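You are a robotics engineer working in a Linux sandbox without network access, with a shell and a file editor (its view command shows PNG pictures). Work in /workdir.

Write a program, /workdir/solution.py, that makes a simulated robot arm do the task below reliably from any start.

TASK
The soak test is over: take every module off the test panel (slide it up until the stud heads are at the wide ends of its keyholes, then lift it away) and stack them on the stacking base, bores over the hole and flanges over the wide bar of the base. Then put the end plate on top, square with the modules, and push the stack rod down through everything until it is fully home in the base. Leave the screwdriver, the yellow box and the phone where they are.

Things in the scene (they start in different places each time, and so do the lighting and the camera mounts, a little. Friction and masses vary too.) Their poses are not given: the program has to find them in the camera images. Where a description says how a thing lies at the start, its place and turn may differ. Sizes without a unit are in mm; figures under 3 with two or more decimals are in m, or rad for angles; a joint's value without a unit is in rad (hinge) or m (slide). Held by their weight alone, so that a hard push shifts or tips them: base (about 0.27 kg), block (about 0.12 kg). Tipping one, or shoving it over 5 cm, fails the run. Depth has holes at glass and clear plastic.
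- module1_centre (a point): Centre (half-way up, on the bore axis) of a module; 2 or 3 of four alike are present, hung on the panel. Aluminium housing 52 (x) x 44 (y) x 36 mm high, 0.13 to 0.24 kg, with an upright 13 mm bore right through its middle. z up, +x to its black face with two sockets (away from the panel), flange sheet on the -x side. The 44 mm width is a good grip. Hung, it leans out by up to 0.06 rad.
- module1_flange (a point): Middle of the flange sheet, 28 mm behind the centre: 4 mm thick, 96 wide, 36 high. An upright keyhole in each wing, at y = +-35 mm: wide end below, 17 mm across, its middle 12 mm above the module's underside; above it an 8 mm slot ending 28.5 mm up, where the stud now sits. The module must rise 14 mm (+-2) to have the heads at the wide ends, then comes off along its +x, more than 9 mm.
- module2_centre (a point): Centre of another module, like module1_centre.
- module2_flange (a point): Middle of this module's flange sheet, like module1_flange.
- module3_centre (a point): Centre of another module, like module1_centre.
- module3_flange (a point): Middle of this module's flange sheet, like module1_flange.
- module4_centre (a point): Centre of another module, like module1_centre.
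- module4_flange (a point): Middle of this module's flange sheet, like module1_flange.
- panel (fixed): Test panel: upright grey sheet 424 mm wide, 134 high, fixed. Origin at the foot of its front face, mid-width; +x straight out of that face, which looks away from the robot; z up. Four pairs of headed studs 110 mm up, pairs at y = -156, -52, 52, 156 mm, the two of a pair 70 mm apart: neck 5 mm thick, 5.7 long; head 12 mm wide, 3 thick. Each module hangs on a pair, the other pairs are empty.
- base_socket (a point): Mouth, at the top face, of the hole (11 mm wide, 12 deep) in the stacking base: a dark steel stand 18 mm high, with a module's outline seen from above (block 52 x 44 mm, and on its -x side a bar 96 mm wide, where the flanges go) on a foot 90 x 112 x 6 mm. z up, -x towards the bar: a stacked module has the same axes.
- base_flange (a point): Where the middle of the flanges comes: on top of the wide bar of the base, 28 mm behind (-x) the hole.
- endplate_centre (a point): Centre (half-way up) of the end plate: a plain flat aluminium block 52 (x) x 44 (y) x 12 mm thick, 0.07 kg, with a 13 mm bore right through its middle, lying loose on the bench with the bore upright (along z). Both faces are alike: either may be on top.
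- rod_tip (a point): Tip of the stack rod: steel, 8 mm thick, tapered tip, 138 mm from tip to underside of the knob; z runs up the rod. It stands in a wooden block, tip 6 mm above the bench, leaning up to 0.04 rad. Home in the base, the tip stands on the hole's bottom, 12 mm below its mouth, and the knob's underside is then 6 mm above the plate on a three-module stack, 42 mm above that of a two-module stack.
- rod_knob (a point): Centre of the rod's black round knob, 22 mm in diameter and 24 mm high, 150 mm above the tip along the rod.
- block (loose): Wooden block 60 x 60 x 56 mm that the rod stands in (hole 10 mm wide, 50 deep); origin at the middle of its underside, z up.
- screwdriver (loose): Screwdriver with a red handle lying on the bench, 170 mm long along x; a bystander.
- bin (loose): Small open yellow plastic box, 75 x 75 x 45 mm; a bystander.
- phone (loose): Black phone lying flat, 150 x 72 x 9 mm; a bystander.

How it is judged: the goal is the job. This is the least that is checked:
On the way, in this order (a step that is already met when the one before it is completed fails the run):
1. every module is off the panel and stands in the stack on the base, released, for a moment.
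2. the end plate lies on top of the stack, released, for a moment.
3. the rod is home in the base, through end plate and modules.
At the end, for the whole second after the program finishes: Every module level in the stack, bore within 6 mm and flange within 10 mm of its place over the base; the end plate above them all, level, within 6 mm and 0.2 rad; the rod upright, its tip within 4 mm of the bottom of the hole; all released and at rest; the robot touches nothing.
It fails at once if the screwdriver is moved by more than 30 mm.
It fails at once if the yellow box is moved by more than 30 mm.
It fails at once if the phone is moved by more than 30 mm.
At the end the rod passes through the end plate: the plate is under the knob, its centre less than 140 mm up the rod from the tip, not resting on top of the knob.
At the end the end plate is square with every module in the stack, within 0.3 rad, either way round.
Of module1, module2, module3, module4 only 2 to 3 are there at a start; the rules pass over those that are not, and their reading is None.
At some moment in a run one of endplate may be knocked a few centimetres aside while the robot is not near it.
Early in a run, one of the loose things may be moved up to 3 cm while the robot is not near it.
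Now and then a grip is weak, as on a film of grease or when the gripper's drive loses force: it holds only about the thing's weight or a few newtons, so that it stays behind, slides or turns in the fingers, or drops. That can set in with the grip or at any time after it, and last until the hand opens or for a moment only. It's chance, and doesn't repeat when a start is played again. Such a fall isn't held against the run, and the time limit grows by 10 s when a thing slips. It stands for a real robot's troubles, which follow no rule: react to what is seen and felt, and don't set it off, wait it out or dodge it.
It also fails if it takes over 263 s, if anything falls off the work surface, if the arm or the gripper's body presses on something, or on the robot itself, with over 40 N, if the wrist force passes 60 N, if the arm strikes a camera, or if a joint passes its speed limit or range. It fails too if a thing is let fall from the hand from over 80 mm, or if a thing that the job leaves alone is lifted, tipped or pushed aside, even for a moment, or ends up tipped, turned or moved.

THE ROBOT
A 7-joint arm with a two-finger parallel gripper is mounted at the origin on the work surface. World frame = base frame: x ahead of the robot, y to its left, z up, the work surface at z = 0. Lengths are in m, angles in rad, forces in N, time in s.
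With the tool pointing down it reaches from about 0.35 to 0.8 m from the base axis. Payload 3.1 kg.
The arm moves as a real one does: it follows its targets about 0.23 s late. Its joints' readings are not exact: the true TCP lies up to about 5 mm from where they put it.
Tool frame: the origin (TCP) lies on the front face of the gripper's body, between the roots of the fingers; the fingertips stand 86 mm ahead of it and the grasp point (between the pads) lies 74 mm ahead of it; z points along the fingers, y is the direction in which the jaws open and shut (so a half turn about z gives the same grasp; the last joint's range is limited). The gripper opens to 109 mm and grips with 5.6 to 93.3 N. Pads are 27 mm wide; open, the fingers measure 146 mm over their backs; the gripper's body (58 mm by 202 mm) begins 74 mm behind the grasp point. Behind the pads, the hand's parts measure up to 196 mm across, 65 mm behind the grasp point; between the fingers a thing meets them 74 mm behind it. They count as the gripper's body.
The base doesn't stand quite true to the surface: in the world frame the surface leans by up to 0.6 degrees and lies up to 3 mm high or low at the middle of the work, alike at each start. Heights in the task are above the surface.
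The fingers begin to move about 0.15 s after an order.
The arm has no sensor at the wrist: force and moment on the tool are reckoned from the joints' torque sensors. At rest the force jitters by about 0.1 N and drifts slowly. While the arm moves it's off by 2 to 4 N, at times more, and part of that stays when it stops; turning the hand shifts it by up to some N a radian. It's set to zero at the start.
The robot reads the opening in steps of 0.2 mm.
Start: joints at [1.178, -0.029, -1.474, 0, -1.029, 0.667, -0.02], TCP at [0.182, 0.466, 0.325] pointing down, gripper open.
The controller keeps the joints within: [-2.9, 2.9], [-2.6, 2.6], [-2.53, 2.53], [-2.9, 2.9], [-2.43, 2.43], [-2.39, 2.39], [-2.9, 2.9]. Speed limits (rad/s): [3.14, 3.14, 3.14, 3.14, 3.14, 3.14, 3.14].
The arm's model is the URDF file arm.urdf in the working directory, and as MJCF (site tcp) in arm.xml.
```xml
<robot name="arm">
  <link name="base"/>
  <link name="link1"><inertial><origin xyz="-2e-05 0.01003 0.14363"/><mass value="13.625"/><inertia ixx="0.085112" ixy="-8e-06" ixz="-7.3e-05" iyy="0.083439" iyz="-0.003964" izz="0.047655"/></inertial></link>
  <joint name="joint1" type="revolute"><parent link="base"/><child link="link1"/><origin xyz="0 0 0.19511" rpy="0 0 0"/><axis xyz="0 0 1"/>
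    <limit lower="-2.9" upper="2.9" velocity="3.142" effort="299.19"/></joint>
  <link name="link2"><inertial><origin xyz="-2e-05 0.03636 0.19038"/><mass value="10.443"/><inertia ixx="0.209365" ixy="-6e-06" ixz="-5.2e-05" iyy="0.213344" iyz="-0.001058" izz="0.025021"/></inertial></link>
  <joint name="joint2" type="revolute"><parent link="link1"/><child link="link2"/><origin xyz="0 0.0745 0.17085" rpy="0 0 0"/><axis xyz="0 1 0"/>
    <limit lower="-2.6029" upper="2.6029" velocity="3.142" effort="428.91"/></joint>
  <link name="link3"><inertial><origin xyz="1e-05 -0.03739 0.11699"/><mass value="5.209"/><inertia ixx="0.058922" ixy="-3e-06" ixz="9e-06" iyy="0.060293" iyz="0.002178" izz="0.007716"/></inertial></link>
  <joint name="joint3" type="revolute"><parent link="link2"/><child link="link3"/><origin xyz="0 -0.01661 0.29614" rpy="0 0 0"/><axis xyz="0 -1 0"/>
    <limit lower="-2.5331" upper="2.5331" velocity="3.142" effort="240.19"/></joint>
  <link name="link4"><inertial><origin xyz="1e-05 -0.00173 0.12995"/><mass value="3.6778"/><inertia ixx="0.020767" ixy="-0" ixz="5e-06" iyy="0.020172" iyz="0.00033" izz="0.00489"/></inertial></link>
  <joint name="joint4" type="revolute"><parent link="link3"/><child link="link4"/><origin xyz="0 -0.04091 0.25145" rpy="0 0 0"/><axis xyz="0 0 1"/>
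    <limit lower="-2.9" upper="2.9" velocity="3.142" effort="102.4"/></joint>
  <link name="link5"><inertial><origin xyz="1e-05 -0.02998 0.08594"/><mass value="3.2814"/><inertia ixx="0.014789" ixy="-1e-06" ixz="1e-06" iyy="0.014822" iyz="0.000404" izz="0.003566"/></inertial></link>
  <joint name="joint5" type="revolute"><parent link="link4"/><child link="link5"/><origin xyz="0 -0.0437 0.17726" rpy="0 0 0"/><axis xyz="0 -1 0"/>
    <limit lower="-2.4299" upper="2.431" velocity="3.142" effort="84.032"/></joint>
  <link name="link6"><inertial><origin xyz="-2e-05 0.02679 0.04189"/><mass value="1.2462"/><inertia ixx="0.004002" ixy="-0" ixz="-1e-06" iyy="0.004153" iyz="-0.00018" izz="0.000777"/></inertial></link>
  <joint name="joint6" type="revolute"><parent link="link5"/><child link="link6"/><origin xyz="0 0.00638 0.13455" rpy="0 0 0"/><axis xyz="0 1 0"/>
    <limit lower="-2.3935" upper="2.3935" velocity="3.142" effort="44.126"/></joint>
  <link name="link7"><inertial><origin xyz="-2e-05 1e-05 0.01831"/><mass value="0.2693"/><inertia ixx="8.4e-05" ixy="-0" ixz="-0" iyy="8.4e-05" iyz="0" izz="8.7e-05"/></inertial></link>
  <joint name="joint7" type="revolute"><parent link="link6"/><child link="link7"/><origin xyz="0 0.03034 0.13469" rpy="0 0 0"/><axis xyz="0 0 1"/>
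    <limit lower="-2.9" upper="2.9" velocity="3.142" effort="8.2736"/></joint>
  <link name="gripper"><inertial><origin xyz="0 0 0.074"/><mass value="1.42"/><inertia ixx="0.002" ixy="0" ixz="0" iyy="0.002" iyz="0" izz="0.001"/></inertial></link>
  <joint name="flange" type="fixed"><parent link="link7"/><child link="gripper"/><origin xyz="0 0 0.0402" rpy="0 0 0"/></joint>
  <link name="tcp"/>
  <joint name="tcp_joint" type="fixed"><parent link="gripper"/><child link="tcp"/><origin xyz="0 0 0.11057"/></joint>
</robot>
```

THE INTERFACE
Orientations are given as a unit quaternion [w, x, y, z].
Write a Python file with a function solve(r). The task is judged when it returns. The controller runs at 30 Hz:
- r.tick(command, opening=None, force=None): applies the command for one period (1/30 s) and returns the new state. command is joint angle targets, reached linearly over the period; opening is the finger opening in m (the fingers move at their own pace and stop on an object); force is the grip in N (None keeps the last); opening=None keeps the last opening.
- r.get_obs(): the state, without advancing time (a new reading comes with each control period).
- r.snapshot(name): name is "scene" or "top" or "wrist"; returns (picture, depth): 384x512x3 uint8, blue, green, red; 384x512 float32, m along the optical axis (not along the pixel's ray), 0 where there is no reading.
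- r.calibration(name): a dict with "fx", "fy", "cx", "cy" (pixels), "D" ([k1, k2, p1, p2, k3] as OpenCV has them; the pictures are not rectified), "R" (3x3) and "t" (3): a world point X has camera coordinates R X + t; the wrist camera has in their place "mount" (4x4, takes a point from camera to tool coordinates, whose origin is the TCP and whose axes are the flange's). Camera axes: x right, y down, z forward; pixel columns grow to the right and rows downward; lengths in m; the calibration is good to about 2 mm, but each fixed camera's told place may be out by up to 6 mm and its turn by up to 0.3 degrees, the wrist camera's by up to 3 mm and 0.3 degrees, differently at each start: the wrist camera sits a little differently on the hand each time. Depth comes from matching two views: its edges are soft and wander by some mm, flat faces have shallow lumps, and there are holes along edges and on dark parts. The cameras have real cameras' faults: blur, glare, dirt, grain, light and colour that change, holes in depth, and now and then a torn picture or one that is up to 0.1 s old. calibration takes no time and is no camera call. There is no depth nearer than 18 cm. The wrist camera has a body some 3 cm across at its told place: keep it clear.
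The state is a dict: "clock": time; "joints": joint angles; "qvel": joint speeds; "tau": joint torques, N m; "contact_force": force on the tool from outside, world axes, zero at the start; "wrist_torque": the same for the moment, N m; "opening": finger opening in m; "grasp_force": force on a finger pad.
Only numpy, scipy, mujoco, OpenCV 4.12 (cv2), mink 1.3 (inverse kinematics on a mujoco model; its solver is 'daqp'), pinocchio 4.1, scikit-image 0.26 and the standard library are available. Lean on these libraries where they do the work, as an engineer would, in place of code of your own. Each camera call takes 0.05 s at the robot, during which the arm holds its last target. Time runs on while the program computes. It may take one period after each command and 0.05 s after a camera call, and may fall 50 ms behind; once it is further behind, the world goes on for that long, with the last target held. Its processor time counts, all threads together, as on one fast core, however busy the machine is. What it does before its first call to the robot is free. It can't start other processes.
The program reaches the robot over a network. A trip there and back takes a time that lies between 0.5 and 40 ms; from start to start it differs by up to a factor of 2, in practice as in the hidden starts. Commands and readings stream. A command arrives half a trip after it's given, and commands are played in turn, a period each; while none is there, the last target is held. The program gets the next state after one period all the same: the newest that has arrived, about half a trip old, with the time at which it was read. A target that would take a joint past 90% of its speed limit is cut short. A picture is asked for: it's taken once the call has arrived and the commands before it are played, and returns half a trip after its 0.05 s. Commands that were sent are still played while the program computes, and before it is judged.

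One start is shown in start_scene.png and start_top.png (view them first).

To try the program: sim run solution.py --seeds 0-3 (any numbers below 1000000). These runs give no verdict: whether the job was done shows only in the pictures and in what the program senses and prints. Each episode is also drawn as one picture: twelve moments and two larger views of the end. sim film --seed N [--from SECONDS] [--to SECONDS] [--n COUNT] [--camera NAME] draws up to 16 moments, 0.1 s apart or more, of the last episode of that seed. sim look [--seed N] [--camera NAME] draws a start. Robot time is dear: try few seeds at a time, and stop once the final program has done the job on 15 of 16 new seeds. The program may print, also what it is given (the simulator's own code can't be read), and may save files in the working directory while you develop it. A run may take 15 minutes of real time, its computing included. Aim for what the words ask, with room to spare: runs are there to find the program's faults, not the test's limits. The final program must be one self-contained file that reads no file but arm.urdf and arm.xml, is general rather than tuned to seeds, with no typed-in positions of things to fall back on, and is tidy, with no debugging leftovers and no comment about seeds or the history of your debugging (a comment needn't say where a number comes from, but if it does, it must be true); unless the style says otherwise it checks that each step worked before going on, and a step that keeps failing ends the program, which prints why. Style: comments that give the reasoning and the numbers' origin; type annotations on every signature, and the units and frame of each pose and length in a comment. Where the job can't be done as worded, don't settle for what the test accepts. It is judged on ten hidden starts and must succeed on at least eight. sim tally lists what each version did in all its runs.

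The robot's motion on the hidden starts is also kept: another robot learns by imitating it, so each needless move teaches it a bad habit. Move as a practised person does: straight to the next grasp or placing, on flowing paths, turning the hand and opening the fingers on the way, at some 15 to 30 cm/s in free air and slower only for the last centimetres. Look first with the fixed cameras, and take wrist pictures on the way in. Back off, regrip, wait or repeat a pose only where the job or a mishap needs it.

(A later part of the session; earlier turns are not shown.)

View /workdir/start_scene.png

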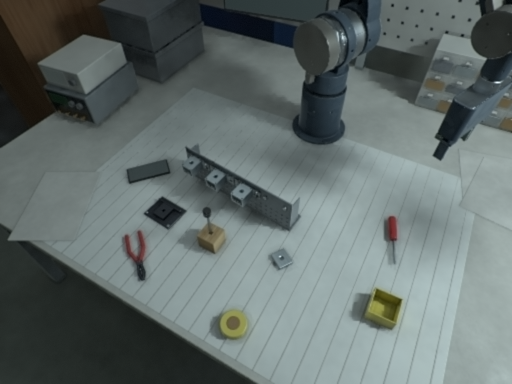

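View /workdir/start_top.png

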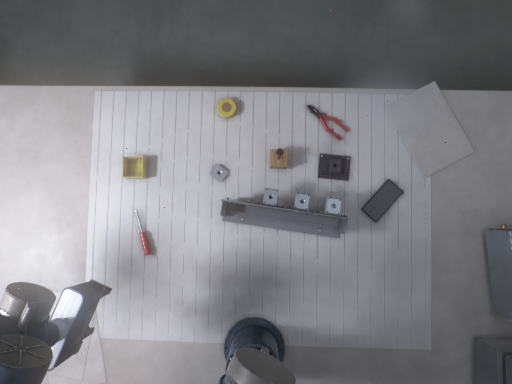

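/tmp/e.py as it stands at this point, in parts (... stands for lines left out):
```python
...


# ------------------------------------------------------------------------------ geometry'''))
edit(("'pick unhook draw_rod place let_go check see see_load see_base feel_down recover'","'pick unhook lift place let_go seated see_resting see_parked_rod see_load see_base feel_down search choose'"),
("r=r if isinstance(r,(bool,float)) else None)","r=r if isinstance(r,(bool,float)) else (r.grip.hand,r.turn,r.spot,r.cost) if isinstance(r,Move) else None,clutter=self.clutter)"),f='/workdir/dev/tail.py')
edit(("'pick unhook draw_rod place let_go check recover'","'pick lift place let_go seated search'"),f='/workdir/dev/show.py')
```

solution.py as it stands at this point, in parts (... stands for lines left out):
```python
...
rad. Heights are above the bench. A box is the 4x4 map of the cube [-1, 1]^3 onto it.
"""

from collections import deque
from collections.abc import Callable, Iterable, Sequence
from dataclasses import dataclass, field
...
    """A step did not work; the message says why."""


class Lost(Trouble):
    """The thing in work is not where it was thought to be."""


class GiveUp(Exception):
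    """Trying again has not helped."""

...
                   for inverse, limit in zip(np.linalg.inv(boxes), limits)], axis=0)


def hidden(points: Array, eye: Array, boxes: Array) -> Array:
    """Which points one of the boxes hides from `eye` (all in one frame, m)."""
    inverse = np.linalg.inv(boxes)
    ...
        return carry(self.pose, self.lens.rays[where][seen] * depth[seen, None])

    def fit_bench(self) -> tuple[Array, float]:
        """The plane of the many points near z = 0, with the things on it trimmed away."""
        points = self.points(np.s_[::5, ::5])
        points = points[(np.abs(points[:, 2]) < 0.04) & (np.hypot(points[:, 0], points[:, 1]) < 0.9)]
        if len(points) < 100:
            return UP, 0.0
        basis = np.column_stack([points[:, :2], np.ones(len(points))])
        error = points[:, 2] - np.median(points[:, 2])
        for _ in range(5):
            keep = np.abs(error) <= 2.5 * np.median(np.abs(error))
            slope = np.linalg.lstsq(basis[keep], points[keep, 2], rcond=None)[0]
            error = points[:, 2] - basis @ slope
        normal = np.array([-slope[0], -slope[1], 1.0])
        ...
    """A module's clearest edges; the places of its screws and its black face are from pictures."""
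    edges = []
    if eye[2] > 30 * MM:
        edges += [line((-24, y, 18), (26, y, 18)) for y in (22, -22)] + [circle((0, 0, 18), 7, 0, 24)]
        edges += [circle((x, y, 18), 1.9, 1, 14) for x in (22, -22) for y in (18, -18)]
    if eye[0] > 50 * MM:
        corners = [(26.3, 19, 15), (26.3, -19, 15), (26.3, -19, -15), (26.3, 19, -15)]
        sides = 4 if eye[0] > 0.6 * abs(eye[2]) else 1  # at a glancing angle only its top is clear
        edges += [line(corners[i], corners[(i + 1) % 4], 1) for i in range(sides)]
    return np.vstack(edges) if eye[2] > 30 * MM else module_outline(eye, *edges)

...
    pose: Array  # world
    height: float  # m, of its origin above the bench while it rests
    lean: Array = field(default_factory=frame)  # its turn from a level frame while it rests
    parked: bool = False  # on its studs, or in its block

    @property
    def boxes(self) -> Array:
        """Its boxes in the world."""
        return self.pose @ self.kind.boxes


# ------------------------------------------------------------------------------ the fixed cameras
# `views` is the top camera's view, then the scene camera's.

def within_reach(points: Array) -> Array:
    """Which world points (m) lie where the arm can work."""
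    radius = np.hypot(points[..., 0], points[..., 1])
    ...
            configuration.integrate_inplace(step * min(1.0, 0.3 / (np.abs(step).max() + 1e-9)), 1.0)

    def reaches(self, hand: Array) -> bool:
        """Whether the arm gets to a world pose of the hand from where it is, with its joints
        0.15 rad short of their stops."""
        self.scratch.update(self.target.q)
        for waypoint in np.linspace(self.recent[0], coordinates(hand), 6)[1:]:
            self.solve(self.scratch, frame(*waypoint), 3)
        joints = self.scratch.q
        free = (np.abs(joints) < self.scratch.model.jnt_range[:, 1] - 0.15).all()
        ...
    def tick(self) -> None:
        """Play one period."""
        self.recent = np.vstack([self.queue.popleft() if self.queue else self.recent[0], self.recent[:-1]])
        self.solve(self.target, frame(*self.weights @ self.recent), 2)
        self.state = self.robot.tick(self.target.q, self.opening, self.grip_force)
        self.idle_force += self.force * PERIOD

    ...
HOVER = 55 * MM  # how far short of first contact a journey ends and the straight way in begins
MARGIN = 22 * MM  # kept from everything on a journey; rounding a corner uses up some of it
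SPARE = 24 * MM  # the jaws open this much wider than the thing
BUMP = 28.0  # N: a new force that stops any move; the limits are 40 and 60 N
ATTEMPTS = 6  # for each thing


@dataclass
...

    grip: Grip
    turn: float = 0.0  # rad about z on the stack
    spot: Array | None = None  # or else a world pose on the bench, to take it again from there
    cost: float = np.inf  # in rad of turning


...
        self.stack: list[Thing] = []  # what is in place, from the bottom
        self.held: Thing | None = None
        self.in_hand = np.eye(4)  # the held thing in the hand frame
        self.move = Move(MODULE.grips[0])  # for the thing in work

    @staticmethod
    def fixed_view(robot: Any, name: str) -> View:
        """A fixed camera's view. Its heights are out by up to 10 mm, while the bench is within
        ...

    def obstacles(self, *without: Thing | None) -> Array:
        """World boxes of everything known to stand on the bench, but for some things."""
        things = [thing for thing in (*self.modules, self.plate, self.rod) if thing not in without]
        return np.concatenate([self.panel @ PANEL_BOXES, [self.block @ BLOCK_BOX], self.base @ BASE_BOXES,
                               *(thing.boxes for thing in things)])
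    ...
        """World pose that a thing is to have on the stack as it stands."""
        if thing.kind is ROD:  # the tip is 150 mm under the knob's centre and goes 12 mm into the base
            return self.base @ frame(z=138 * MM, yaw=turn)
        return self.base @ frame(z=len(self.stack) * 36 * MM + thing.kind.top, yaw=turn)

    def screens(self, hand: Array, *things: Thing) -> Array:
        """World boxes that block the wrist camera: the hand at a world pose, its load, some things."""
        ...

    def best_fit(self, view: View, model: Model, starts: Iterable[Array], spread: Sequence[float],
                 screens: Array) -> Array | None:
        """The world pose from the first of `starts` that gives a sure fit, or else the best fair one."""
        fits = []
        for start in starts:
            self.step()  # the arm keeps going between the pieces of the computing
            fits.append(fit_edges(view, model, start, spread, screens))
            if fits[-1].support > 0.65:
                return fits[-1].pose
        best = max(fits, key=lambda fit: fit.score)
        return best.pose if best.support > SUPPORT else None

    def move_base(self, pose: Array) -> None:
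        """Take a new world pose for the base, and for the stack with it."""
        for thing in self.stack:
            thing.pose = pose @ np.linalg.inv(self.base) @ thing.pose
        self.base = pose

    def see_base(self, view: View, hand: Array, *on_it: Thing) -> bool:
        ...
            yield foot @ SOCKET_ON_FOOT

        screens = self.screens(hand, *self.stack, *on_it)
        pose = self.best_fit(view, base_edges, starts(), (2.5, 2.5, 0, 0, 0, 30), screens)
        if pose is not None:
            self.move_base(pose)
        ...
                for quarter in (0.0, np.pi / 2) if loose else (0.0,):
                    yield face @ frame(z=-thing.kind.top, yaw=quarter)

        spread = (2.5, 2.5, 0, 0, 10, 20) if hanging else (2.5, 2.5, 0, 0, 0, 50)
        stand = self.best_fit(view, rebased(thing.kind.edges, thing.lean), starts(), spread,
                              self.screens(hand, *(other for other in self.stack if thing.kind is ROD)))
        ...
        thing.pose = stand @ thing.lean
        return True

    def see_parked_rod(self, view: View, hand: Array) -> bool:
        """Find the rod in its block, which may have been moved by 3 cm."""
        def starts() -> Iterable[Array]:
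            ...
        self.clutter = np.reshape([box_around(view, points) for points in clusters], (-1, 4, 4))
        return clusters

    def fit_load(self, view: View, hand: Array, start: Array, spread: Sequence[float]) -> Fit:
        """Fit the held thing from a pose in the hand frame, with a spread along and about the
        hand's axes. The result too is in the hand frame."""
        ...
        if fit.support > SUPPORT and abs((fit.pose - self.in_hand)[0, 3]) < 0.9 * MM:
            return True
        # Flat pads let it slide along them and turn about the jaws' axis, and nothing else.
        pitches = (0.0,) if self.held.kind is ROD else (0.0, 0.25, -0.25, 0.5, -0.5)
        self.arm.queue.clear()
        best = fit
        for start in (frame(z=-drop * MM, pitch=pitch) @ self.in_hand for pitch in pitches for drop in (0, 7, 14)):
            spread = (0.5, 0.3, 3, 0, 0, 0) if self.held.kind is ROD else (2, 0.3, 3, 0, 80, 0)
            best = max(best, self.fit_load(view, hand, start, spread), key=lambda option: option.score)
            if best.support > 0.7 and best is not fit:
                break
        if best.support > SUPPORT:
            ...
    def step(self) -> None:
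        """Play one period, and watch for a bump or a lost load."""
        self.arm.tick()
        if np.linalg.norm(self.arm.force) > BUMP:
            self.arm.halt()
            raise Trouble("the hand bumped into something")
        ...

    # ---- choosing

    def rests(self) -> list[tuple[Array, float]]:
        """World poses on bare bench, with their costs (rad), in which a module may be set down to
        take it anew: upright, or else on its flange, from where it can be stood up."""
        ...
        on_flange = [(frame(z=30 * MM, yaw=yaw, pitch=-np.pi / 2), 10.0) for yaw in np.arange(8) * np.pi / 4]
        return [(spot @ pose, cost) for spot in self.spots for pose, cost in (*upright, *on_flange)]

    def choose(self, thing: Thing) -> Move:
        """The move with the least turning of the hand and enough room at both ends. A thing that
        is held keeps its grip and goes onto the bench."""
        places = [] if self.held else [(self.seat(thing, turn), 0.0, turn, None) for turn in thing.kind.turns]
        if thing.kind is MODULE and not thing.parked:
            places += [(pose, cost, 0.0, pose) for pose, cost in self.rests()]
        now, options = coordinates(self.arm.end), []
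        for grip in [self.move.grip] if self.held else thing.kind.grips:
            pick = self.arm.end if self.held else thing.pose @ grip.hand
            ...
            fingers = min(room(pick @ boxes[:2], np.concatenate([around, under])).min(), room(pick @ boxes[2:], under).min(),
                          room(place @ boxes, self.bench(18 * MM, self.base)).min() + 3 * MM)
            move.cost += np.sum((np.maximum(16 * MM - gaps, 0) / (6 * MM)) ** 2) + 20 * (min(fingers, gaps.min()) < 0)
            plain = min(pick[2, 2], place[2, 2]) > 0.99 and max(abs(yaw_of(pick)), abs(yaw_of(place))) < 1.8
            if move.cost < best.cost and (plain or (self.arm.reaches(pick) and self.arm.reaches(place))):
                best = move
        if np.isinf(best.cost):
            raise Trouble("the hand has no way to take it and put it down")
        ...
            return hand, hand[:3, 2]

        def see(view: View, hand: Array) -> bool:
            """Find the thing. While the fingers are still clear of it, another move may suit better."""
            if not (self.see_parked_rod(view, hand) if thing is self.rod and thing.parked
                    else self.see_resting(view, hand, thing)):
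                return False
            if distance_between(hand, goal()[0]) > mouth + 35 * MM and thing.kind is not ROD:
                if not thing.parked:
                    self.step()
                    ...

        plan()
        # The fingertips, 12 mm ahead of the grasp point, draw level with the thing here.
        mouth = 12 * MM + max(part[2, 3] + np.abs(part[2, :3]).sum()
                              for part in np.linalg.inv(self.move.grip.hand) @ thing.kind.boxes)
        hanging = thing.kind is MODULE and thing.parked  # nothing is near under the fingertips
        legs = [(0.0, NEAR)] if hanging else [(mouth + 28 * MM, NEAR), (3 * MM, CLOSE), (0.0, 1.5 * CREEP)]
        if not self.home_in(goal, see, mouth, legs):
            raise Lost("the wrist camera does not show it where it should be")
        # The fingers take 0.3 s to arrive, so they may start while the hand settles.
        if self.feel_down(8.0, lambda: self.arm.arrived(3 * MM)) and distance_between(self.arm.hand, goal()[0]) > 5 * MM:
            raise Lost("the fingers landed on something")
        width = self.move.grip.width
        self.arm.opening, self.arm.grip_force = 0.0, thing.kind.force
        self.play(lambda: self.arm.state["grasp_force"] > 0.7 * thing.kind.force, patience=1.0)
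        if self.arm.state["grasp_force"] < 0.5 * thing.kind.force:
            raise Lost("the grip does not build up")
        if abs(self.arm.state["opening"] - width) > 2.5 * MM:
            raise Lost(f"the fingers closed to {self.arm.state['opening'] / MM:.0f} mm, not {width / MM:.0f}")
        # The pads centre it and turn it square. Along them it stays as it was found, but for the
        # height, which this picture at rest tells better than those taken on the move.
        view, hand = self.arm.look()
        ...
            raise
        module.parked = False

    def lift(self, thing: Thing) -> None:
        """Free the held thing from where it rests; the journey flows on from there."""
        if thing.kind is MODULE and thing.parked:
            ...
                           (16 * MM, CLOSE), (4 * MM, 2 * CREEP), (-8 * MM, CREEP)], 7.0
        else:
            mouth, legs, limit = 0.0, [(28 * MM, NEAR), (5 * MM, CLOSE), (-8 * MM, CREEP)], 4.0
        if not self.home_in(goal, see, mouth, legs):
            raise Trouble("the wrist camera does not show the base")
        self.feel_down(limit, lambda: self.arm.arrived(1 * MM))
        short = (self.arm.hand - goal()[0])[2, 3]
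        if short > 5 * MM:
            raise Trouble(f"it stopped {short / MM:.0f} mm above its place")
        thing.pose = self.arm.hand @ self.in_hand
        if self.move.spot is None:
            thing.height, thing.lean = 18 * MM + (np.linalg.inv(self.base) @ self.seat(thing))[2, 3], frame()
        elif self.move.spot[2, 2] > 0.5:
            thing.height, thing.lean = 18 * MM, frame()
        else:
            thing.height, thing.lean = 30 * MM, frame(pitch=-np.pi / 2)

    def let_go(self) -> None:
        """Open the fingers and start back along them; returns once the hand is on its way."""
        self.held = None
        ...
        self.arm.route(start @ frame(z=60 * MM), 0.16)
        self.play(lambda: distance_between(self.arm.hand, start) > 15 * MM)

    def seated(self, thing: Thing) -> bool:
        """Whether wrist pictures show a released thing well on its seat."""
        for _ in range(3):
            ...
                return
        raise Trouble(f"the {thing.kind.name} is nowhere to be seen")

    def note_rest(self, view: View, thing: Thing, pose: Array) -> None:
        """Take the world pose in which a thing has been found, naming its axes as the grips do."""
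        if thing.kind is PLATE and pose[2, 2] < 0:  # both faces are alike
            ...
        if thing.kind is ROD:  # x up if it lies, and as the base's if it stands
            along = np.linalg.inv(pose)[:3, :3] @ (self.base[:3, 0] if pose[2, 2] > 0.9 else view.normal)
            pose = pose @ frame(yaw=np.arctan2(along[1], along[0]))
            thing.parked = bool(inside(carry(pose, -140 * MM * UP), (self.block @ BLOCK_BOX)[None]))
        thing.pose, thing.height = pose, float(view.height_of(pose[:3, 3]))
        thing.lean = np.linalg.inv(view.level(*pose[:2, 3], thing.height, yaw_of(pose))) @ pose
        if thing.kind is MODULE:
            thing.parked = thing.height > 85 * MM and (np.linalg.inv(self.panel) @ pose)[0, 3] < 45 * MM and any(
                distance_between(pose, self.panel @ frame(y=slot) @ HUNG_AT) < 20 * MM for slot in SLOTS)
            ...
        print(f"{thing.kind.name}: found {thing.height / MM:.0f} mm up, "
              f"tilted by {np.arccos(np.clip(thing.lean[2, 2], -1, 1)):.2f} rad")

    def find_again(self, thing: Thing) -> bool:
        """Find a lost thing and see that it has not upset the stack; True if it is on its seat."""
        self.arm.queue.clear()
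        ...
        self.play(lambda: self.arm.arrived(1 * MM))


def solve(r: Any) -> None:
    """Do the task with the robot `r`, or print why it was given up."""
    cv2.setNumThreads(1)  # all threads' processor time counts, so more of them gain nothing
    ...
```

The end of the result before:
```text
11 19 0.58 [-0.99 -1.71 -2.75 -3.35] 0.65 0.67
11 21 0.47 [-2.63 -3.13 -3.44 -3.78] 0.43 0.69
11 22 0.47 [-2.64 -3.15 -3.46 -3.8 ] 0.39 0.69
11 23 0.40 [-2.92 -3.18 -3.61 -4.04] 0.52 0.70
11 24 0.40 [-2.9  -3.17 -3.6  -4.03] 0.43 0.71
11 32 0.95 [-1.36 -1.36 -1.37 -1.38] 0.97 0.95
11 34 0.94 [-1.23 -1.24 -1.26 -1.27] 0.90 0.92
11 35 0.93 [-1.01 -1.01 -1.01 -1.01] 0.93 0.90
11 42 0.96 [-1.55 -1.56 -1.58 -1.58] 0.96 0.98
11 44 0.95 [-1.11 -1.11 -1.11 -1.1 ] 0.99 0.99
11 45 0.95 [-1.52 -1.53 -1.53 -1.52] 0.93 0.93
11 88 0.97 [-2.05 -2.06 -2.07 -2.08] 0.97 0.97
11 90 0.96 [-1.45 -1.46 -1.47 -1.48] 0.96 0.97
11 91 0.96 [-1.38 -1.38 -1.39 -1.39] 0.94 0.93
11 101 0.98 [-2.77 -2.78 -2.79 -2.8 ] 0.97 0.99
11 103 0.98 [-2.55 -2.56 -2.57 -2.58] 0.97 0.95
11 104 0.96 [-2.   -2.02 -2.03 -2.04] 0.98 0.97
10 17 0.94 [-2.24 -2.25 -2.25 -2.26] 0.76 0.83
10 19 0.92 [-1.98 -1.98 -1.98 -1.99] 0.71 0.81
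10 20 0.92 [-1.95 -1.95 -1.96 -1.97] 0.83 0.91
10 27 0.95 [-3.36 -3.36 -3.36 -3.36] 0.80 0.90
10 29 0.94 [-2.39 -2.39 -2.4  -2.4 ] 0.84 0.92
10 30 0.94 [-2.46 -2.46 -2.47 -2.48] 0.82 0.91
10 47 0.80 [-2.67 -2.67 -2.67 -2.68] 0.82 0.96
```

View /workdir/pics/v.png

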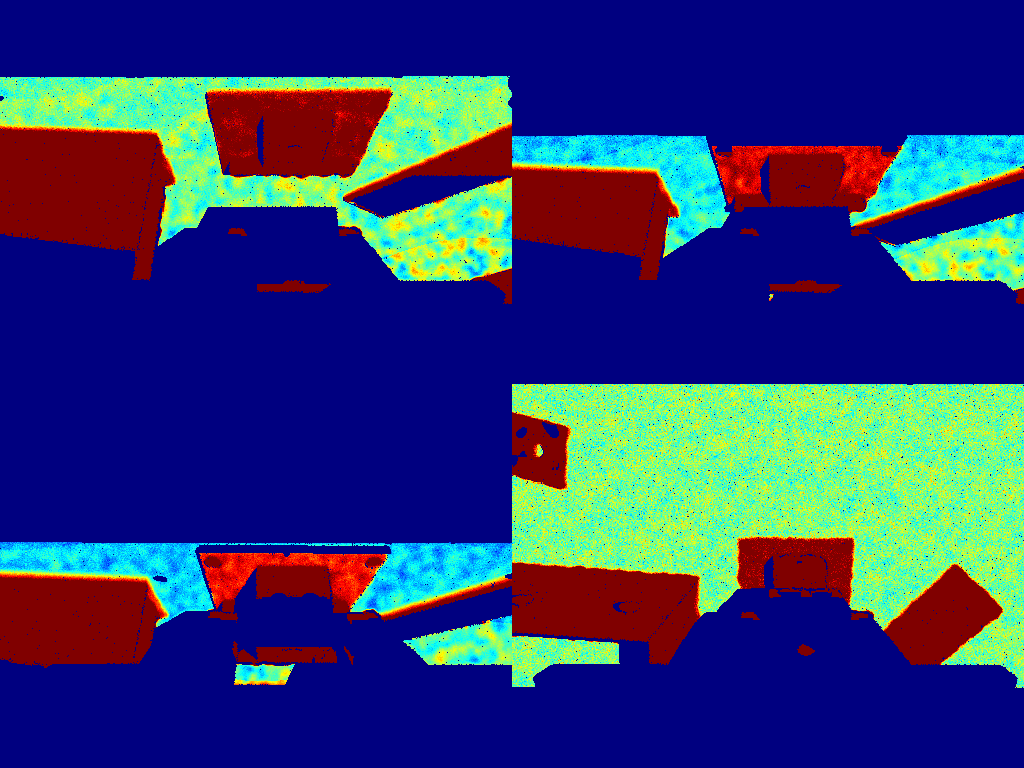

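```bash
cd /workdir && cp solution.py dev/v2.py && cat > /tmp/e.py <<'E'
exec(open('/workdir/dev/ed.py').read())
edit(
('from collections import deque','from collections import Counter, deque'),
('class Lost(Trouble):','class GiveUp','''class Awkward(Trouble):
    """The held thing does not go onto the stack in this grip."""


'''),
('''        """The plane of the many points near z = 0, with the things on it trimmed away."""''',
 '''        """The plane of the many points near z = 0. Things only ever stand above it, so the
        points under it tell the noise, and with that what to trim away."""'''),
('''        error = points[:, 2] - np.median(points[:, 2])
        for _ in range(5):
            keep = np.abs(error) <= 2.5 * np.median(np.abs(error))
''','''        error = points[:, 2] - np.percentile(points[:, 2], 25)
        for _ in range(6):
            keep = np.abs(error) <= -3 * np.median(error[error <= 0])
'''),
('''def hidden(points''','''def lowest(boxes: Array) -> float:
    """The least z (m) of some boxes, in the frame that they are given in."""
    return float(np.min(boxes[:, 2, 3] - np.abs(boxes[:, 2, :3]).sum(axis=1)))


def hidden(points'''),
('''        edges += [line((-24, y, 18), (26, y, 18)) for y in (22, -22)] + [circle((0, 0, 18), 7, 0, 24)]
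        edges += [circle((x, y, 18), 1.9, 1, 14) for x in (22, -22) for y in (18, -18)]
    if eye[0] > 50 * MM:
        corners = [(26.3, 19, 15), (26.3, -19, 15), (26.3, -19, -15), (26.3, 19, -15)]
''','''        edges += [line((-24, y, 18), (26, y, 18)) for y in (22, -22)]
    if eye[2] - 18 * MM > 0.4 * np.linalg.norm(eye):  # at a glancing angle the round marks smear
        edges += [circle((0, 0, 18), 7, 0, 24), *(circle((x, y, 18), 1.9, 1, 14) for x in (22, -22) for y in (18, -18))]
    if eye[0] > 50 * MM:
        corners = [(26.3, 18.6, 14.7), (26.3, -18.6, 14.7), (26.3, -18.6, -14.7), (26.3, 18.6, -14.7)]
'''),
('''    parked: bool = False  # on its studs, or in its block
''','''    parked: bool = False  # on its studs, or in its block
    lost: bool = False  # it has to be searched for, starting at `pose`
'''),
('''        """Whether the arm gets to a world pose of the hand from where it is, with its joints
        0.15 rad short of their stops."""
''','''        """Whether the arm gets to a world pose of the hand from where it is, with its joints
        0.15 rad short of their stops. The plain case, pointing down, needs no working out."""
        if hand[2, 2] > 0.99 and abs(yaw_of(hand)) < 1.8 and 0.38 < np.hypot(*hand[:2, 3]) < 0.72:
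            return True
'''),
('''        self.solve(self.target, frame(*self.weights @ self.recent), 2)
''','''        hand = frame(*self.weights @ self.recent)
        self.solve(self.target, hand, 2)
        if distance_between(self.hand_at(self.target.q), hand) > 8 * MM:
            self.halt()
            raise Trouble("the way leads out of the arm's reach")
'''),
('''BUMP = 28.0  # N: a new force that stops any move; the limits are 40 and 60 N
ATTEMPTS = 6  # for each thing
''','''BUMP = 20.0  # N: a new force that stops any move; half the lower of the two limits
ATTEMPTS = 7  # for each thing; setting it down to take it anew counts as one
PLAY = 2.3 * MM  # how far off its seat a thing may be: the 13 mm bores leave the 8 mm rod 2.5 mm a side
'''),
('''    spot: Array | None = None  # or else a world pose on the bench, to take it again from there
''','''    spot: Array | None = None  # or else a world pose off the stack, to take it again from there
'''),
('''        self.move = Move(MODULE.grips[0])  # for the thing in work
''','''        self.move = Move(MODULE.grips[0])  # for the thing in work
        self.snags = 0  # how often the rod has stopped short
'''),
('''(*self.modules, self.plate, self.rod) if thing not in without]''','''(*self.modules, self.plate, self.rod) if not (thing.lost or thing in without)]'''),
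('''        return self.base @ frame(z=len(self.stack) * 36 * MM + thing.kind.top, yaw=turn)
''','''        under = [*self.stack, thing].index(thing)
        return self.base @ frame(z=under * 36 * MM + thing.kind.top, yaw=turn)
'''),
('''        """The world pose from the first of `starts`''','''    def move_base''','''        """The world pose from the first of `starts` that gives a sure fit, or else the best fair
        one. Blur makes outlines look a little too large or small, so a fit may change the height;
        it is then slid along the line of sight back to the start's, which depth knows better."""
        fits = []
        for start in starts:
            self.step()  # the arm keeps going between the pieces of the computing
            fits.append(fit_edges(view, model, start, spread, screens))
            if fits[-1].support > 0.7:
                break
        best = fits[-1] if fits[-1].support > 0.7 else max(fits, key=lambda fit: fit.score)
        sight = best.pose[:3, 3] - view.eye
        back = sight * ((start - best.pose)[:3, 3] @ view.normal) / (sight @ view.normal)
        return shifted(best.pose, back) if best.support > SUPPORT else None

'''),
('''base_edges, starts(), (2.5, 2.5, 0, 0, 0, 30)''','''base_edges, starts(), (2.5, 2.5, 1.5, 0, 0, 30)'''),
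('''spread = (2.5, 2.5, 0, 0, 10, 20) if hanging else (2.5, 2.5, 0, 0, 0, 50)''','''spread = (2.5, 2.5, 1, 0, 10, 20) if hanging else (2.5, 2.5, 1, 0, 0, 50)'''),
('''    def see_parked_rod(''','''    def fit_load(''','''    def see_block(self, view: View, hand: Array) -> bool:
        """Find the wooden block in a wrist picture; it may have been moved by 3 cm."""
        def starts() -> Iterable[Array]:
            """Where it was, then where depth has its top."""
            yield view.level(*self.block[:2, 3], 56 * MM, yaw_of(self.block))
            plan = Plan(view, self.block[:2, 3], 56 * MM, 0.09, 2 * MM)
            yield plan.match(plan.surface(), (60, 60), np.arange(0, np.pi / 2, 0.13))[0]

        block = self.best_fit(view, block_edges, starts(), (2.5, 2.5, 1, 0, 0, 50), self.screens(hand))
        if block is not None:
            self.block = block
        return block is not None

    def see_parked_rod(self, view: View, hand: Array) -> bool:
        """Find the rod in its block. Leaning, it touches the 50 mm hole at both ends, so its axis
        crosses the hole's middle, 125 mm under the knob's centre."""
        if not self.see_block(view, hand):
            return False
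        pivot = view.level(*carry(self.block, -25 * MM * UP)[:2], 31 * MM, yaw_of(self.base))
        swung = self.best_fit(view, rebased(rod_edges, frame(z=125 * MM)), [pivot], (0, 0, 0, 25, 25, 0),
                              np.concatenate([self.screens(hand), [self.block @ BLOCK_BOX]]))
        if swung is not None:
            self.rod.pose, self.rod.height = swung @ frame(z=125 * MM), 156 * MM
        return swung is not None

    def see_pinned_rod(self, view: View) -> bool:
        """Find the rod standing in the stack, home or not, by the depth of its knob's top."""
        points = view.points(view.window(carry(self.base, np.outer([0.1, 0.3], UP)), 30))
        x, y, z = carry(np.linalg.inv(self.base), points).T
        knob = points[(np.hypot(x, y) < 14 * MM) & (z > 135 * MM) & (z < 290 * MM)]
        if len(knob) < 60:
            return False
        heights = view.height_of(knob)
        top = np.median(heights[heights > np.percentile(heights, 80) - 3 * MM])
        self.rod.height, self.rod.lean = float(top) - ROD.top, frame()
        self.rod.pose = view.level(*self.seat(self.rod)[:2, 3], self.rod.height, yaw_of(self.base))
        return True

    def misfit(self, view: View, hand: Array, thing: Thing) -> float:
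        """How far (m) a wrist picture shows a released thing from its seat, a turn counted at the
        flange; infinite if the thing does not stand level on the stack."""
        self.see_base(view, hand, thing)
        seat = self.seat(thing)
        if thing.kind is ROD:
            return abs(thing.height - 156 * MM) if self.see_pinned_rod(view) else np.inf
        thing.height, thing.lean = float(view.height_of(seat[:3, 3])), frame()
        if not self.see_resting(view, hand, thing):
            return np.inf
        # From above a module's outline is the plate's, so depth has to confirm the top's height.
        top = Plan(view, thing.pose[:2, 3], thing.height + thing.kind.top, 18 * MM, 1 * MM)
        proud = top.draw(view.heights) - top.height
        there, under = np.mean(np.abs(proud) < 4.5 * MM), np.mean(proud < -4.5 * MM)
        if there < 0.12 or under > 0.6 * there:
            return np.inf
        turn = min(angle_between(thing.pose, self.seat(thing, turn)) for turn in thing.kind.turns)
        return max(distance_between(thing.pose, seat), 28 * MM * turn)

    def see_clutter(self, view: View, hand: Array) -> list[Array]:
        """Note the other things in a wrist picture; returns their clusters of world points (m)."""
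        clusters = strays(view, np.concatenate([self.obstacles(self.held), self.screens(hand)]))
        self.clutter = np.reshape([box_around(view, points) for points in clusters], (-1, 4, 4))
        return clusters

'''),
('''(0.0, 0.25, -0.25, 0.5, -0.5)''','''(0.0, 0.3, -0.3, 0.6, -0.6, 0.9, -0.9)'''),
('''if best.support > 0.7 and best is not fit:''','''if best.support > 0.75 and best is not fit:'''),
('''        if np.linalg.norm(self.arm.force) > BUMP:''','''    def play(''','''        push = self.arm.force
        if np.linalg.norm(push) > BUMP:
            self.arm.halt()
            self.arm.route(shifted(self.arm.end, 4 * MM * push / np.linalg.norm(push)), CLOSE)
            for _ in range(15):  # giving way takes half a second
                self.arm.tick()
            raise Trouble("the hand bumped into something")
        if self.held and self.arm.state["opening"] < self.move.grip.width - 4 * MM:
            thing, pose, self.held = self.held, self.arm.hand @ self.in_hand, None
            if distance_between(thing.pose, pose) > 20 * MM:  # or else it has only stayed behind
                thing.pose, thing.lost = pose, True
            raise Trouble("it slipped out of the fingers")

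'''),
('''    def rests(self)''','''        now, options''','''    def rests(self, thing: Thing) -> list[tuple[Array, float]]:
        """World poses off the stack, with their costs (rad), in which a thing may be set down to
        take it anew: the rod in its block, the others upright on bare bench, or else a module on
        its flange, from where it can be stood up."""
        if thing.kind is ROD:
            return [(self.block @ frame(z=100 * MM, yaw=yaw_of(self.base) - yaw_of(self.block) + turn), 0.0)
                    for turn in ROD.turns]
        poses = [(frame(z=thing.kind.top, yaw=yaw_of(self.base) + yaw), 6.0) for yaw in np.arange(-2, 3) * 0.8]
        if thing.kind is MODULE:
            poses += [(frame(z=30 * MM, yaw=yaw, pitch=-np.pi / 2), 10.0) for yaw in np.arange(8) * np.pi / 4]
        return [(spot @ pose, cost) for spot in self.spots for pose, cost in poses]

    def choose(self, thing: Thing) -> Move:
        """The move with the least turning of the hand and enough room at both ends. A thing that
        is held keeps its grip and is set down."""
        due = not self.held and (thing is not self.rod or self.plate in self.stack)
        places = [(self.seat(thing, turn), 0.0, turn, None) for turn in thing.kind.turns if due]
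        if not due or not (thing.parked or thing is self.rod):
            places += [(pose, cost, 0.0, pose) for pose, cost in self.rests(thing)]
'''),
('''            plain = min(pick[2, 2], place[2, 2]) > 0.99 and max(abs(yaw_of(pick)), abs(yaw_of(place))) < 1.8
            if move.cost < best.cost and (plain or (self.arm.reaches(pick) and self.arm.reaches(place))):
''','''            if move.cost < best.cost and self.arm.reaches(pick) and self.arm.reaches(place):
'''),
('''            """Find the thing. While''','''            if distance_between(hand, goal()[0]) > mouth''','''            """Find the thing. While the fingers are still clear of it, another move may suit better."""
            if not (self.see_parked_rod(view, hand) if thing is self.rod and thing.parked
                    else self.see_resting(view, hand, thing)):
                return False
'''),
('''        mouth = 12 * MM + max(part[2, 3] + np.abs(part[2, :3]).sum()
                              for part in np.linalg.inv(self.move.grip.hand) @ thing.kind.boxes)
''','''        mouth = 12 * MM - lowest(frame(roll=np.pi) @ np.linalg.inv(self.move.grip.hand) @ thing.kind.boxes)
'''),
('''        if not self.home_in(goal, see, mouth, legs):
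            raise Lost("the wrist''','''        # The pads centre it''','''        if not self.home_in(goal, see, mouth, legs):
            raise thing.missed("the wrist camera does not show it where it should be")
        # The fingers take 0.3 s to arrive, so they may start while the hand settles.
        if self.feel_down(8.0, lambda: self.arm.arrived(3 * MM)) and distance_between(self.arm.hand, goal()[0]) > 5 * MM:
            raise thing.missed("the fingers landed on something")
        width = self.move.grip.width
        self.arm.opening, self.arm.grip_force = 0.0, thing.kind.force
        self.play(lambda: self.arm.state["grasp_force"] > 0.7 * thing.kind.force, patience=0.8)
        if abs(self.arm.state["opening"] - width) > 2.5 * MM:
            raise thing.missed(f"the fingers closed to {self.arm.state['opening'] / MM:.0f} mm, not {width / MM:.0f}")
        if self.arm.state["grasp_force"] < 0.5 * thing.kind.force:
            raise Trouble("the grip does not build up")
'''),
('''        return self.pose @ self.kind.boxes
''','''        return self.pose @ self.kind.boxes

    def missed(self, why: str) -> Trouble:
        """Mark it as lost; returns the trouble to raise."""
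        self.lost = True
        return Trouble(why)
'''),
('''    def lift(self''','''    def let_go(''','''    def in_bore(self, rod: Array) -> bool:
        """Whether the rod, at a world pose, has its tip in the stack or just over it."""
        x, y, z = carry(np.linalg.inv(self.base) @ rod, -150 * MM * UP)
        return np.hypot(x, y) < 8 * MM and z < (len(self.modules) * 36 + 30) * MM

    def lift(self, thing: Thing) -> None:
        """Free the held thing from where it is; the journey flows on from there."""
        pose = self.arm.end @ self.in_hand
        if thing.kind is MODULE and thing.parked:
            self.unhook(thing)
        elif thing.parked or (thing.kind is ROD and self.in_bore(pose)):
            # Draw the rod out until its tip is 18 mm clear, bringing it upright so that it doesn't bind.
            mouth = self.block if thing.parked else self.base @ frame(z=(len(self.modules) * 36 + 12) * MM)
            upright = mouth @ frame(z=168 * MM, yaw=yaw_of(pose) - yaw_of(mouth))
            self.arm.route(upright @ np.linalg.inv(self.in_hand), 0.12 if thing.parked else NEAR)
            self.play(lambda: not self.arm.queue)
            thing.parked = False
        else:
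            self.arm.route(shifted(self.arm.end, 15 * MM * UP), 1.5 * NEAR)

    def see_stack(self, view: View, hand: Array) -> bool:
        """Find the base in a wrist picture, or if that is hidden, the top of the stack."""
        if self.see_base(view, hand):
            return True
        if not self.stack:
            return False
        top, was = self.stack[-1], self.stack[-1].pose
        if not self.see_resting(view, hand, top):
            return False
        shift, top.pose = (top.pose - was)[:3, 3], was
        self.move_base(shifted(self.base, shift))
        return True

    def place(self, thing: Thing) -> None:
        """Carry the held thing to its place and lower it until it is felt to rest there."""
        spot = self.move.spot
        # A rod that keeps stopping short is tried 2 mm to each side in turn.
        nudge = frame(yaw=self.snags * np.pi / 2)[:3, 0] * 2 * MM * (thing.kind is ROD and self.snags > 1)

        def goal() -> tuple[Array, Array]:
            """The hand with the thing in its place, reached square to the bench. On bare bench the
            hand is held as at the grasp: a thing that has turned in it settles when let go."""
            if spot is None:
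                hand = shifted(self.seat(thing, self.move.turn), nudge) @ np.linalg.inv(self.in_hand)
            elif thing.kind is ROD:
                hand = shifted(spot, carry(self.block, 100 * MM * UP) - spot[:3, 3]) @ np.linalg.inv(self.in_hand)
            else:
                hand = spot @ self.move.grip.hand
                sag = lowest(spot @ thing.kind.boxes) - lowest(hand @ self.in_hand @ thing.kind.boxes)
                hand = shifted(hand, max(sag, 0.0) * UP)
            return hand, self.base[:3, 2]

        def see(view: View, hand: Array) -> bool:
            """Measure the load and its place in one picture, and see that the one can go onto the other."""
            self.see_load(view, hand)
            if spot is not None:
                return thing.kind is not ROD or self.see_block(view, hand)
            if thing.kind is ROD:
                if self.misfit(view, hand, self.plate) > 1.5 * PLAY:
                    self.arm.queue.clear()
                    if not self.stack_stands():
                        raise Awkward("the stack is not ready for it")
            elif not self.see_stack(view, hand):
                return False
            end, under = goal()[0], np.concatenate([self.base @ BASE_BOXES, *(other.boxes for other in self.stack)])
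            if min(room(end @ hand_boxes(self.move.grip.width + SPARE)[2:], self.obstacles(thing)).min() - 1 * MM,
                   room(end @ hand_boxes(0.0)[:2], under).min()) < 0 or not self.arm.reaches(end):
                raise Awkward("the hand cannot put it on the stack as it is held")
            return True

        if thing.kind is ROD:
            # Slowly into the hole's mouth and onto its bottom. A snag in between makes the knob
            # slide in its light grip.
            mouth = (len(self.modules) * 36 + 24 if spot is None else 50) * MM
            legs, limit = [(mouth + 28 * MM, NEAR), (mouth + 6 * MM, CLOSE), (mouth - 6 * MM, 2 * CREEP),
                           (16 * MM, CLOSE), (4 * MM, 2 * CREEP), (-8 * MM, CREEP)], 7.0
        else:
            mouth, legs, limit = 0.0, [(28 * MM, NEAR), (5 * MM, CLOSE), (-8 * MM, CREEP)], 4.0
        if not self.home_in(goal, see, mouth, legs):
            raise Trouble("the wrist camera does not show its place")
        self.feel_down(limit, lambda: self.arm.arrived(1 * MM))
        short = (self.arm.hand - goal()[0])[2, 3]
        if short > 5 * MM and thing.kind is ROD:
            self.snags += 1
            raise Trouble(f"it stopped {short / MM:.0f} mm short")
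        if short > 5 * MM and spot is None:
            raise Awkward(f"it stopped {short / MM:.0f} mm above the stack")
        thing.pose = self.arm.hand @ self.in_hand
        if spot is not None:
            thing.parked, thing.lean = thing.kind is ROD, frame(pitch=-np.pi / 2 * (spot[2, 2] < 0.5))
            thing.height = 156 * MM if thing.parked else thing.kind.top if spot[2, 2] > 0.5 else 30 * MM
            thing.lost = short > 5 * MM or angle_between(thing.pose, spot) > 0.3

'''),
('''    def seated(self''','''    def note_rest(''','''    def seated(self, thing: Thing, tolerance: float = PLAY) -> bool:
        """Whether a released thing is within `tolerance` (m) of its seat. A bad result is looked
        at again, as a picture may be torn."""
        pose = thing.pose
        for _ in range(3):
            thing.pose, misfit = pose, self.misfit(*self.arm.look(), thing)
            if misfit < tolerance:
                break
        thing.lost = bool(np.isinf(misfit))
        print(f"{thing.kind.name}: " + ("not on the stack" if thing.lost else f"{misfit / MM:.1f} mm from its seat"))
        return misfit < tolerance

    # ---- mishaps

    def stack_stands(self) -> bool:
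        """Check the stack from the top down, and strike off whatever has been upset."""
        count = len(self.stack)
        while self.stack and not self.seated(self.stack[-1], 1.5 * PLAY):
            if not self.stack.pop().lost:  # it only sits askew, and hides what is under it
                break
        return len(self.stack) == count

    def look_down(self, x: float, y: float) -> tuple[View, Array]:
        """A wrist picture of the bench about a world point (m), from above all that stands on it,
        and the hand's world pose."""
        over = np.array([x - 0.02, y])
        over *= np.clip(np.linalg.norm(over), 0.39, 0.71) / np.linalg.norm(over)
        self.travel(frame(*over, 0.22, yaw_of(self.panel)))
        self.play(lambda: self.arm.arrived(1 * MM))
        view, hand = self.arm.look()
        if np.linalg.norm((hand - self.base)[:2, 3]) < 0.2:
            self.see_base(view, hand)
        return view, hand

    def find(self, view: View, hand: Array, thing: Thing) -> bool:
        """Find a lost thing in a wrist picture, however it lies."""
        if thing is self.rod and np.linalg.norm((thing.pose - self.block)[:2, 3]) < 50 * MM:
            thing.parked = self.see_parked_rod(view, hand)
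            if thing.parked:
                thing.lost = False
                return True
        fits = [fit for points in self.see_clutter(view, hand)
                if (fit := recognise(view, thing.kind, points, self.screens(hand)))]
        if fits:
            self.note_rest(view, thing, max(fits, key=lambda fit: fit.score).pose)
            self.see_clutter(view, hand)
            self.spots = bare_spots(view, thing.pose[:3, 3])
        return bool(fits)

    def search(self, thing: Thing) -> None:
        """Look for a lost thing where it was last known, then to the sides and beyond (a rod may
        roll), and see whether it has upset the stack in falling."""
        self.arm.opening = 100 * MM  # the fingers then hide least
        x, y = thing.pose[:2, 3]
        for dx, dy in ((0.0, 0.0), (-0.08, 0.2), (0.12, 0.0), (-0.08, -0.2), (-0.18, 0.0)):
            if self.find(*self.look_down(x + dx, y + dy), thing) or self.find(*self.arm.look(), thing):
                break
        else:
            raise GiveUp(f"the {thing.kind.name} is nowhere to be seen")
        covered = np.linalg.norm((thing.pose - self.base)[:2, 3]) < 40 * MM and thing.height > 50 * MM
        if self.stack and not covered and np.hypot(x - self.base[0, 3], y - self.base[1, 3]) < 0.1:
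            if np.linalg.norm((self.arm.hand - self.base)[:2, 3]) > 0.1:
                self.look_down(*self.base[:2, 3])
            self.stack_stands()

'''),
('''            thing.parked = bool(inside(carry(pose, -140 * MM * UP), (self.block @ BLOCK_BOX)[None]))
        thing.pose, thing.height = pose, float(view.height_of(pose[:3, 3]))
''','''        thing.pose, thing.height = pose, float(view.height_of(pose[:3, 3]))
        thing.lost = thing.parked = False
'''),
('''    def find_again(''','''def solve(r''','''    def recover(self, thing: Thing, trouble: Trouble) -> None:
        """After a failed step, get the hand free and ready for the next try."""
        self.arm.queue.clear()
        if not self.held:
            self.let_go()
            return
        self.lift(thing)
        if thing is not self.rod:
            view, hand = self.look_down(*self.arm.hand[:2, 3])
            self.see_clutter(view, hand)
            self.spots = bare_spots(view, hand[:3, 3])
        if isinstance(trouble, Awkward):
            self.move = self.choose(thing)

    # ---- the whole

    def next_thing(self) -> Thing:
        """What to work on: modules, end plate and rod in that order, but a thing that is held,
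        or on the stack out of turn, comes first."""
        left = [thing for thing in (*self.modules, self.plate, self.rod) if thing not in self.stack]
        on_top = [thing for thing in left if not (thing.lost or thing.parked) and (
            self.in_bore(thing.pose) if thing is self.rod else np.linalg.norm((thing.pose - self.base)[:2, 3]) < 35 * MM)]
        if self.held or on_top:
            return self.held or on_top[-1]
        modules = [thing for thing in left if thing.kind is MODULE]
        if len(modules) < 2 or any(module.lost for module in modules):
            return max(modules, key=lambda module: module.lost, default=left[0])
        # Nearest first, unless another one hangs where the hand will need room at the base.
        return min(modules, key=lambda m: self.choose(m).cost + distance_between(m.pose, self.arm.end))

    def deliver(self, thing: Thing) -> None:
        """One try at bringing a thing onto the stack, or else to where it can be taken better."""
        if thing.lost and not (thing is self.rod and self.in_bore(thing.pose) and self.see_pinned_rod(self.arm.look()[0])):
            self.search(thing)
            return
        thing.lost = False
        # A thing that slipped over its seat may have landed well.
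        done = not self.held and distance_between(thing.pose, self.seat(thing)) < PLAY and self.is_due(thing) and self.seated(thing)
        if not done:
            if not self.held:
                self.pick(thing)
                self.lift(thing)
            self.place(thing)
            self.let_go()
            done = self.move.spot is None and self.seated(thing)
        if done and (thing is not self.rod or self.stack_stands()):
            self.stack.append(thing)
            self.clutter, self.spots = self.clutter[:0], []

    def run(self) -> None:
        """Stack the modules, cap them with the end plate and pin them with the rod."""
        tries, trouble = Counter(), None
        while self.rod not in self.stack:
            try:
                if trouble:
                    self.recover(thing, trouble)
                thing, trouble = self.next_thing(), None
                self.deliver(thing)
            except Trouble as error:
                trouble = error
                print(f"{thing.kind.name}: {trouble}")
            tries[thing] += 1
            if tries[thing] == ATTEMPTS and thing not in self.stack:
                raise GiveUp(f"the {thing.kind.name} could not be stacked in {ATTEMPTS} tries")
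        self.play(lambda: self.arm.arrived(1 * MM))


'''),
('''    def choose(self, thing''','''    def is_due(self, thing: Thing) -> bool:
        """Whether all that goes under a thing is on the stack."""
        return len(self.stack) >= {MODULE: 0, PLATE: len(self.modules), ROD: len(self.modules) + 1}[thing.kind]

    def choose(self, thing'''),
('''due = not self.held and (thing is not self.rod or self.plate in self.stack)''','''due = not self.held and self.is_due(thing)'''),
('''ATTEMPTS = 7  # for each thing; setting it down to take it anew counts as one''','''ATTEMPTS = 10  # for each thing; a search counts as one, and so does setting it down to take it anew'''),
)
s=open('/workdir/solution.py').read()
s=s.replace('''        tries, trouble = Counter(), None
''','''        tries, thing, trouble = Counter(), self.modules[0], None
''')
open('/workdir/solution.py','w').write(s)
E
python3 /tmp/e.py && grep -n "Lost\|find_again" solution.py; python3 -m pyflakes solution.py 2>/dev/null; sed -i "s/search choose'/search choose misfit find recover'/" dev/tail.py; python3 dev/t10.py 2>&1 | tail -30
```

```text
0 ['plate z8 y0.0 p-0.00 c1.4 [68, 62]'] (3, 54) 0 t 1.24 0.007
1 ['plate z8 y0.0 p-0.00 c0.1 [16, 75]'] (23, 12) 2 t 1.43 0.008
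2 ['plate z14 y3.1 p0.60 c3.1 [14, 116]'] (30, 4) 1 t 0.98 0.084
3 ['z2 y0.0 p0.55 c2.6 [37, 13]', 'z2 y0.0 p-0.00 c0.7 [35, 14]', 'plate z8 y0.0 p-0.00 c0.5 [50, 72]'] (4, 10) 0 t 1.45 0.008
4 ['z12 y0.0 p-0.00 c1.0 [15, 128]', 'plate z8 y-1.6 p0.00 c1.9 [94, 85]'] (2, 128) 0 t 0.74 0.008
5 ['plate z8 y0.0 p-0.00 c0.0 [81, 122]'] (2, 77) 0 t 0.90 0.008
6 ['plate z8 y0.0 p-0.00 c0.4 [69, 147]'] (2, 92) 0 t 1.22 0.007
7 ['plate z8 y-1.6 p0.00 c1.9 [61, 62]'] (2, 66) 0 t 1.23 0.008
8 ['z2 y0.0 p0.30 c3.3 [42, 23]', 'z2 y0.0 p-0.00 c1.6 [35, 15]', 'plate z13 y0.0 p0.40 c1.3 [22, 56]'] (2, 36) 0 t 0.98 0.067
9 ['plate z8 y3.1 p-0.00 c0.2 [30, 79]'] (3, 29) 0 t 0.95 0.008
10 ['plate z8 y-1.6 p0.00 c1.9 [21, 98]'] (3, 19) 0 t 0.90 0.012
11 ['plate z13 y-1.6 p0.40 c2.8 [21, 71]'] (29, 4) 1 t 0.87 0.068
12 ['plate z8 y-1.6 p0.00 c1.9 [22, 83]'] (24, 12) 1 t 1.09 0.007
13 ['plate z8 y0.0 p-0.00 c2.6 [24, 95]'] (5, 7) 0 t 0.83 0.035
14 ['plate z8 y3.1 p-0.00 c0.3 [24, 85]'] (3, 29) 0 t 0.94 0.008
15 ['plate z8 y0.0 p-0.00 c1.3 [83, 83]'] (2, 74) 0 t 0.92 0.009
16 ['plate z8 y3.1 p-0.00 c1.4 [61, 93]'] (2, 61) 0 t 0.84 0.007
17 ['plate z8 y0.0 p-0.00 c0.5 [61, 118]'] (2, 71) 0 t 0.83 0.008
18 ['plate z8 y3.1 p-0.00 c1.7 [74, 78]'] (2, 78) 0 t 0.98 0.008
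19 ['plate z8 y0.0 p-0.00 c0.2 [69, 51]'] (2, 51) 0 t 0.96 0.007
20 ['plate z8 y-1.6 p0.00 c1.9 [57, 98]'] (3, 42) 0 t 0.90 0.035
21 ['z12 y0.0 p-0.00 c2.1 [17, 20]', 'plate z8 y3.1 p-0.00 c1.9 [96, 73]'] (2, 73) 0 t 0.83 0.008
22 ['plate z11 y-1.6 p-0.20 c2.4 [24, 39]'] (22, 24) 1 t 0.78 0.040
23 ['plate z8 y-1.6 p0.00 c1.9 [47, 107]'] (2, 107) 0 t 0.80 0.006
24 ['plate z8 y-1.6 p0.00 c1.9 [80, 80]'] (2, 98) 0 t 1.05 0.009
25 ['plate z8 y0.0 p-0.00 c0.2 [61, 80]'] (3, 59) 0 t 0.90 0.005
26 ['plate z8 y0.0 p-0.00 c0.2 [25, 137]'] (2, 92) 0 t 0.92 0.007
27 ['plate z8 y-1.6 p0.00 c1.9 [61, 50]'] (2, 50) 0 t 0.95 0.008
```

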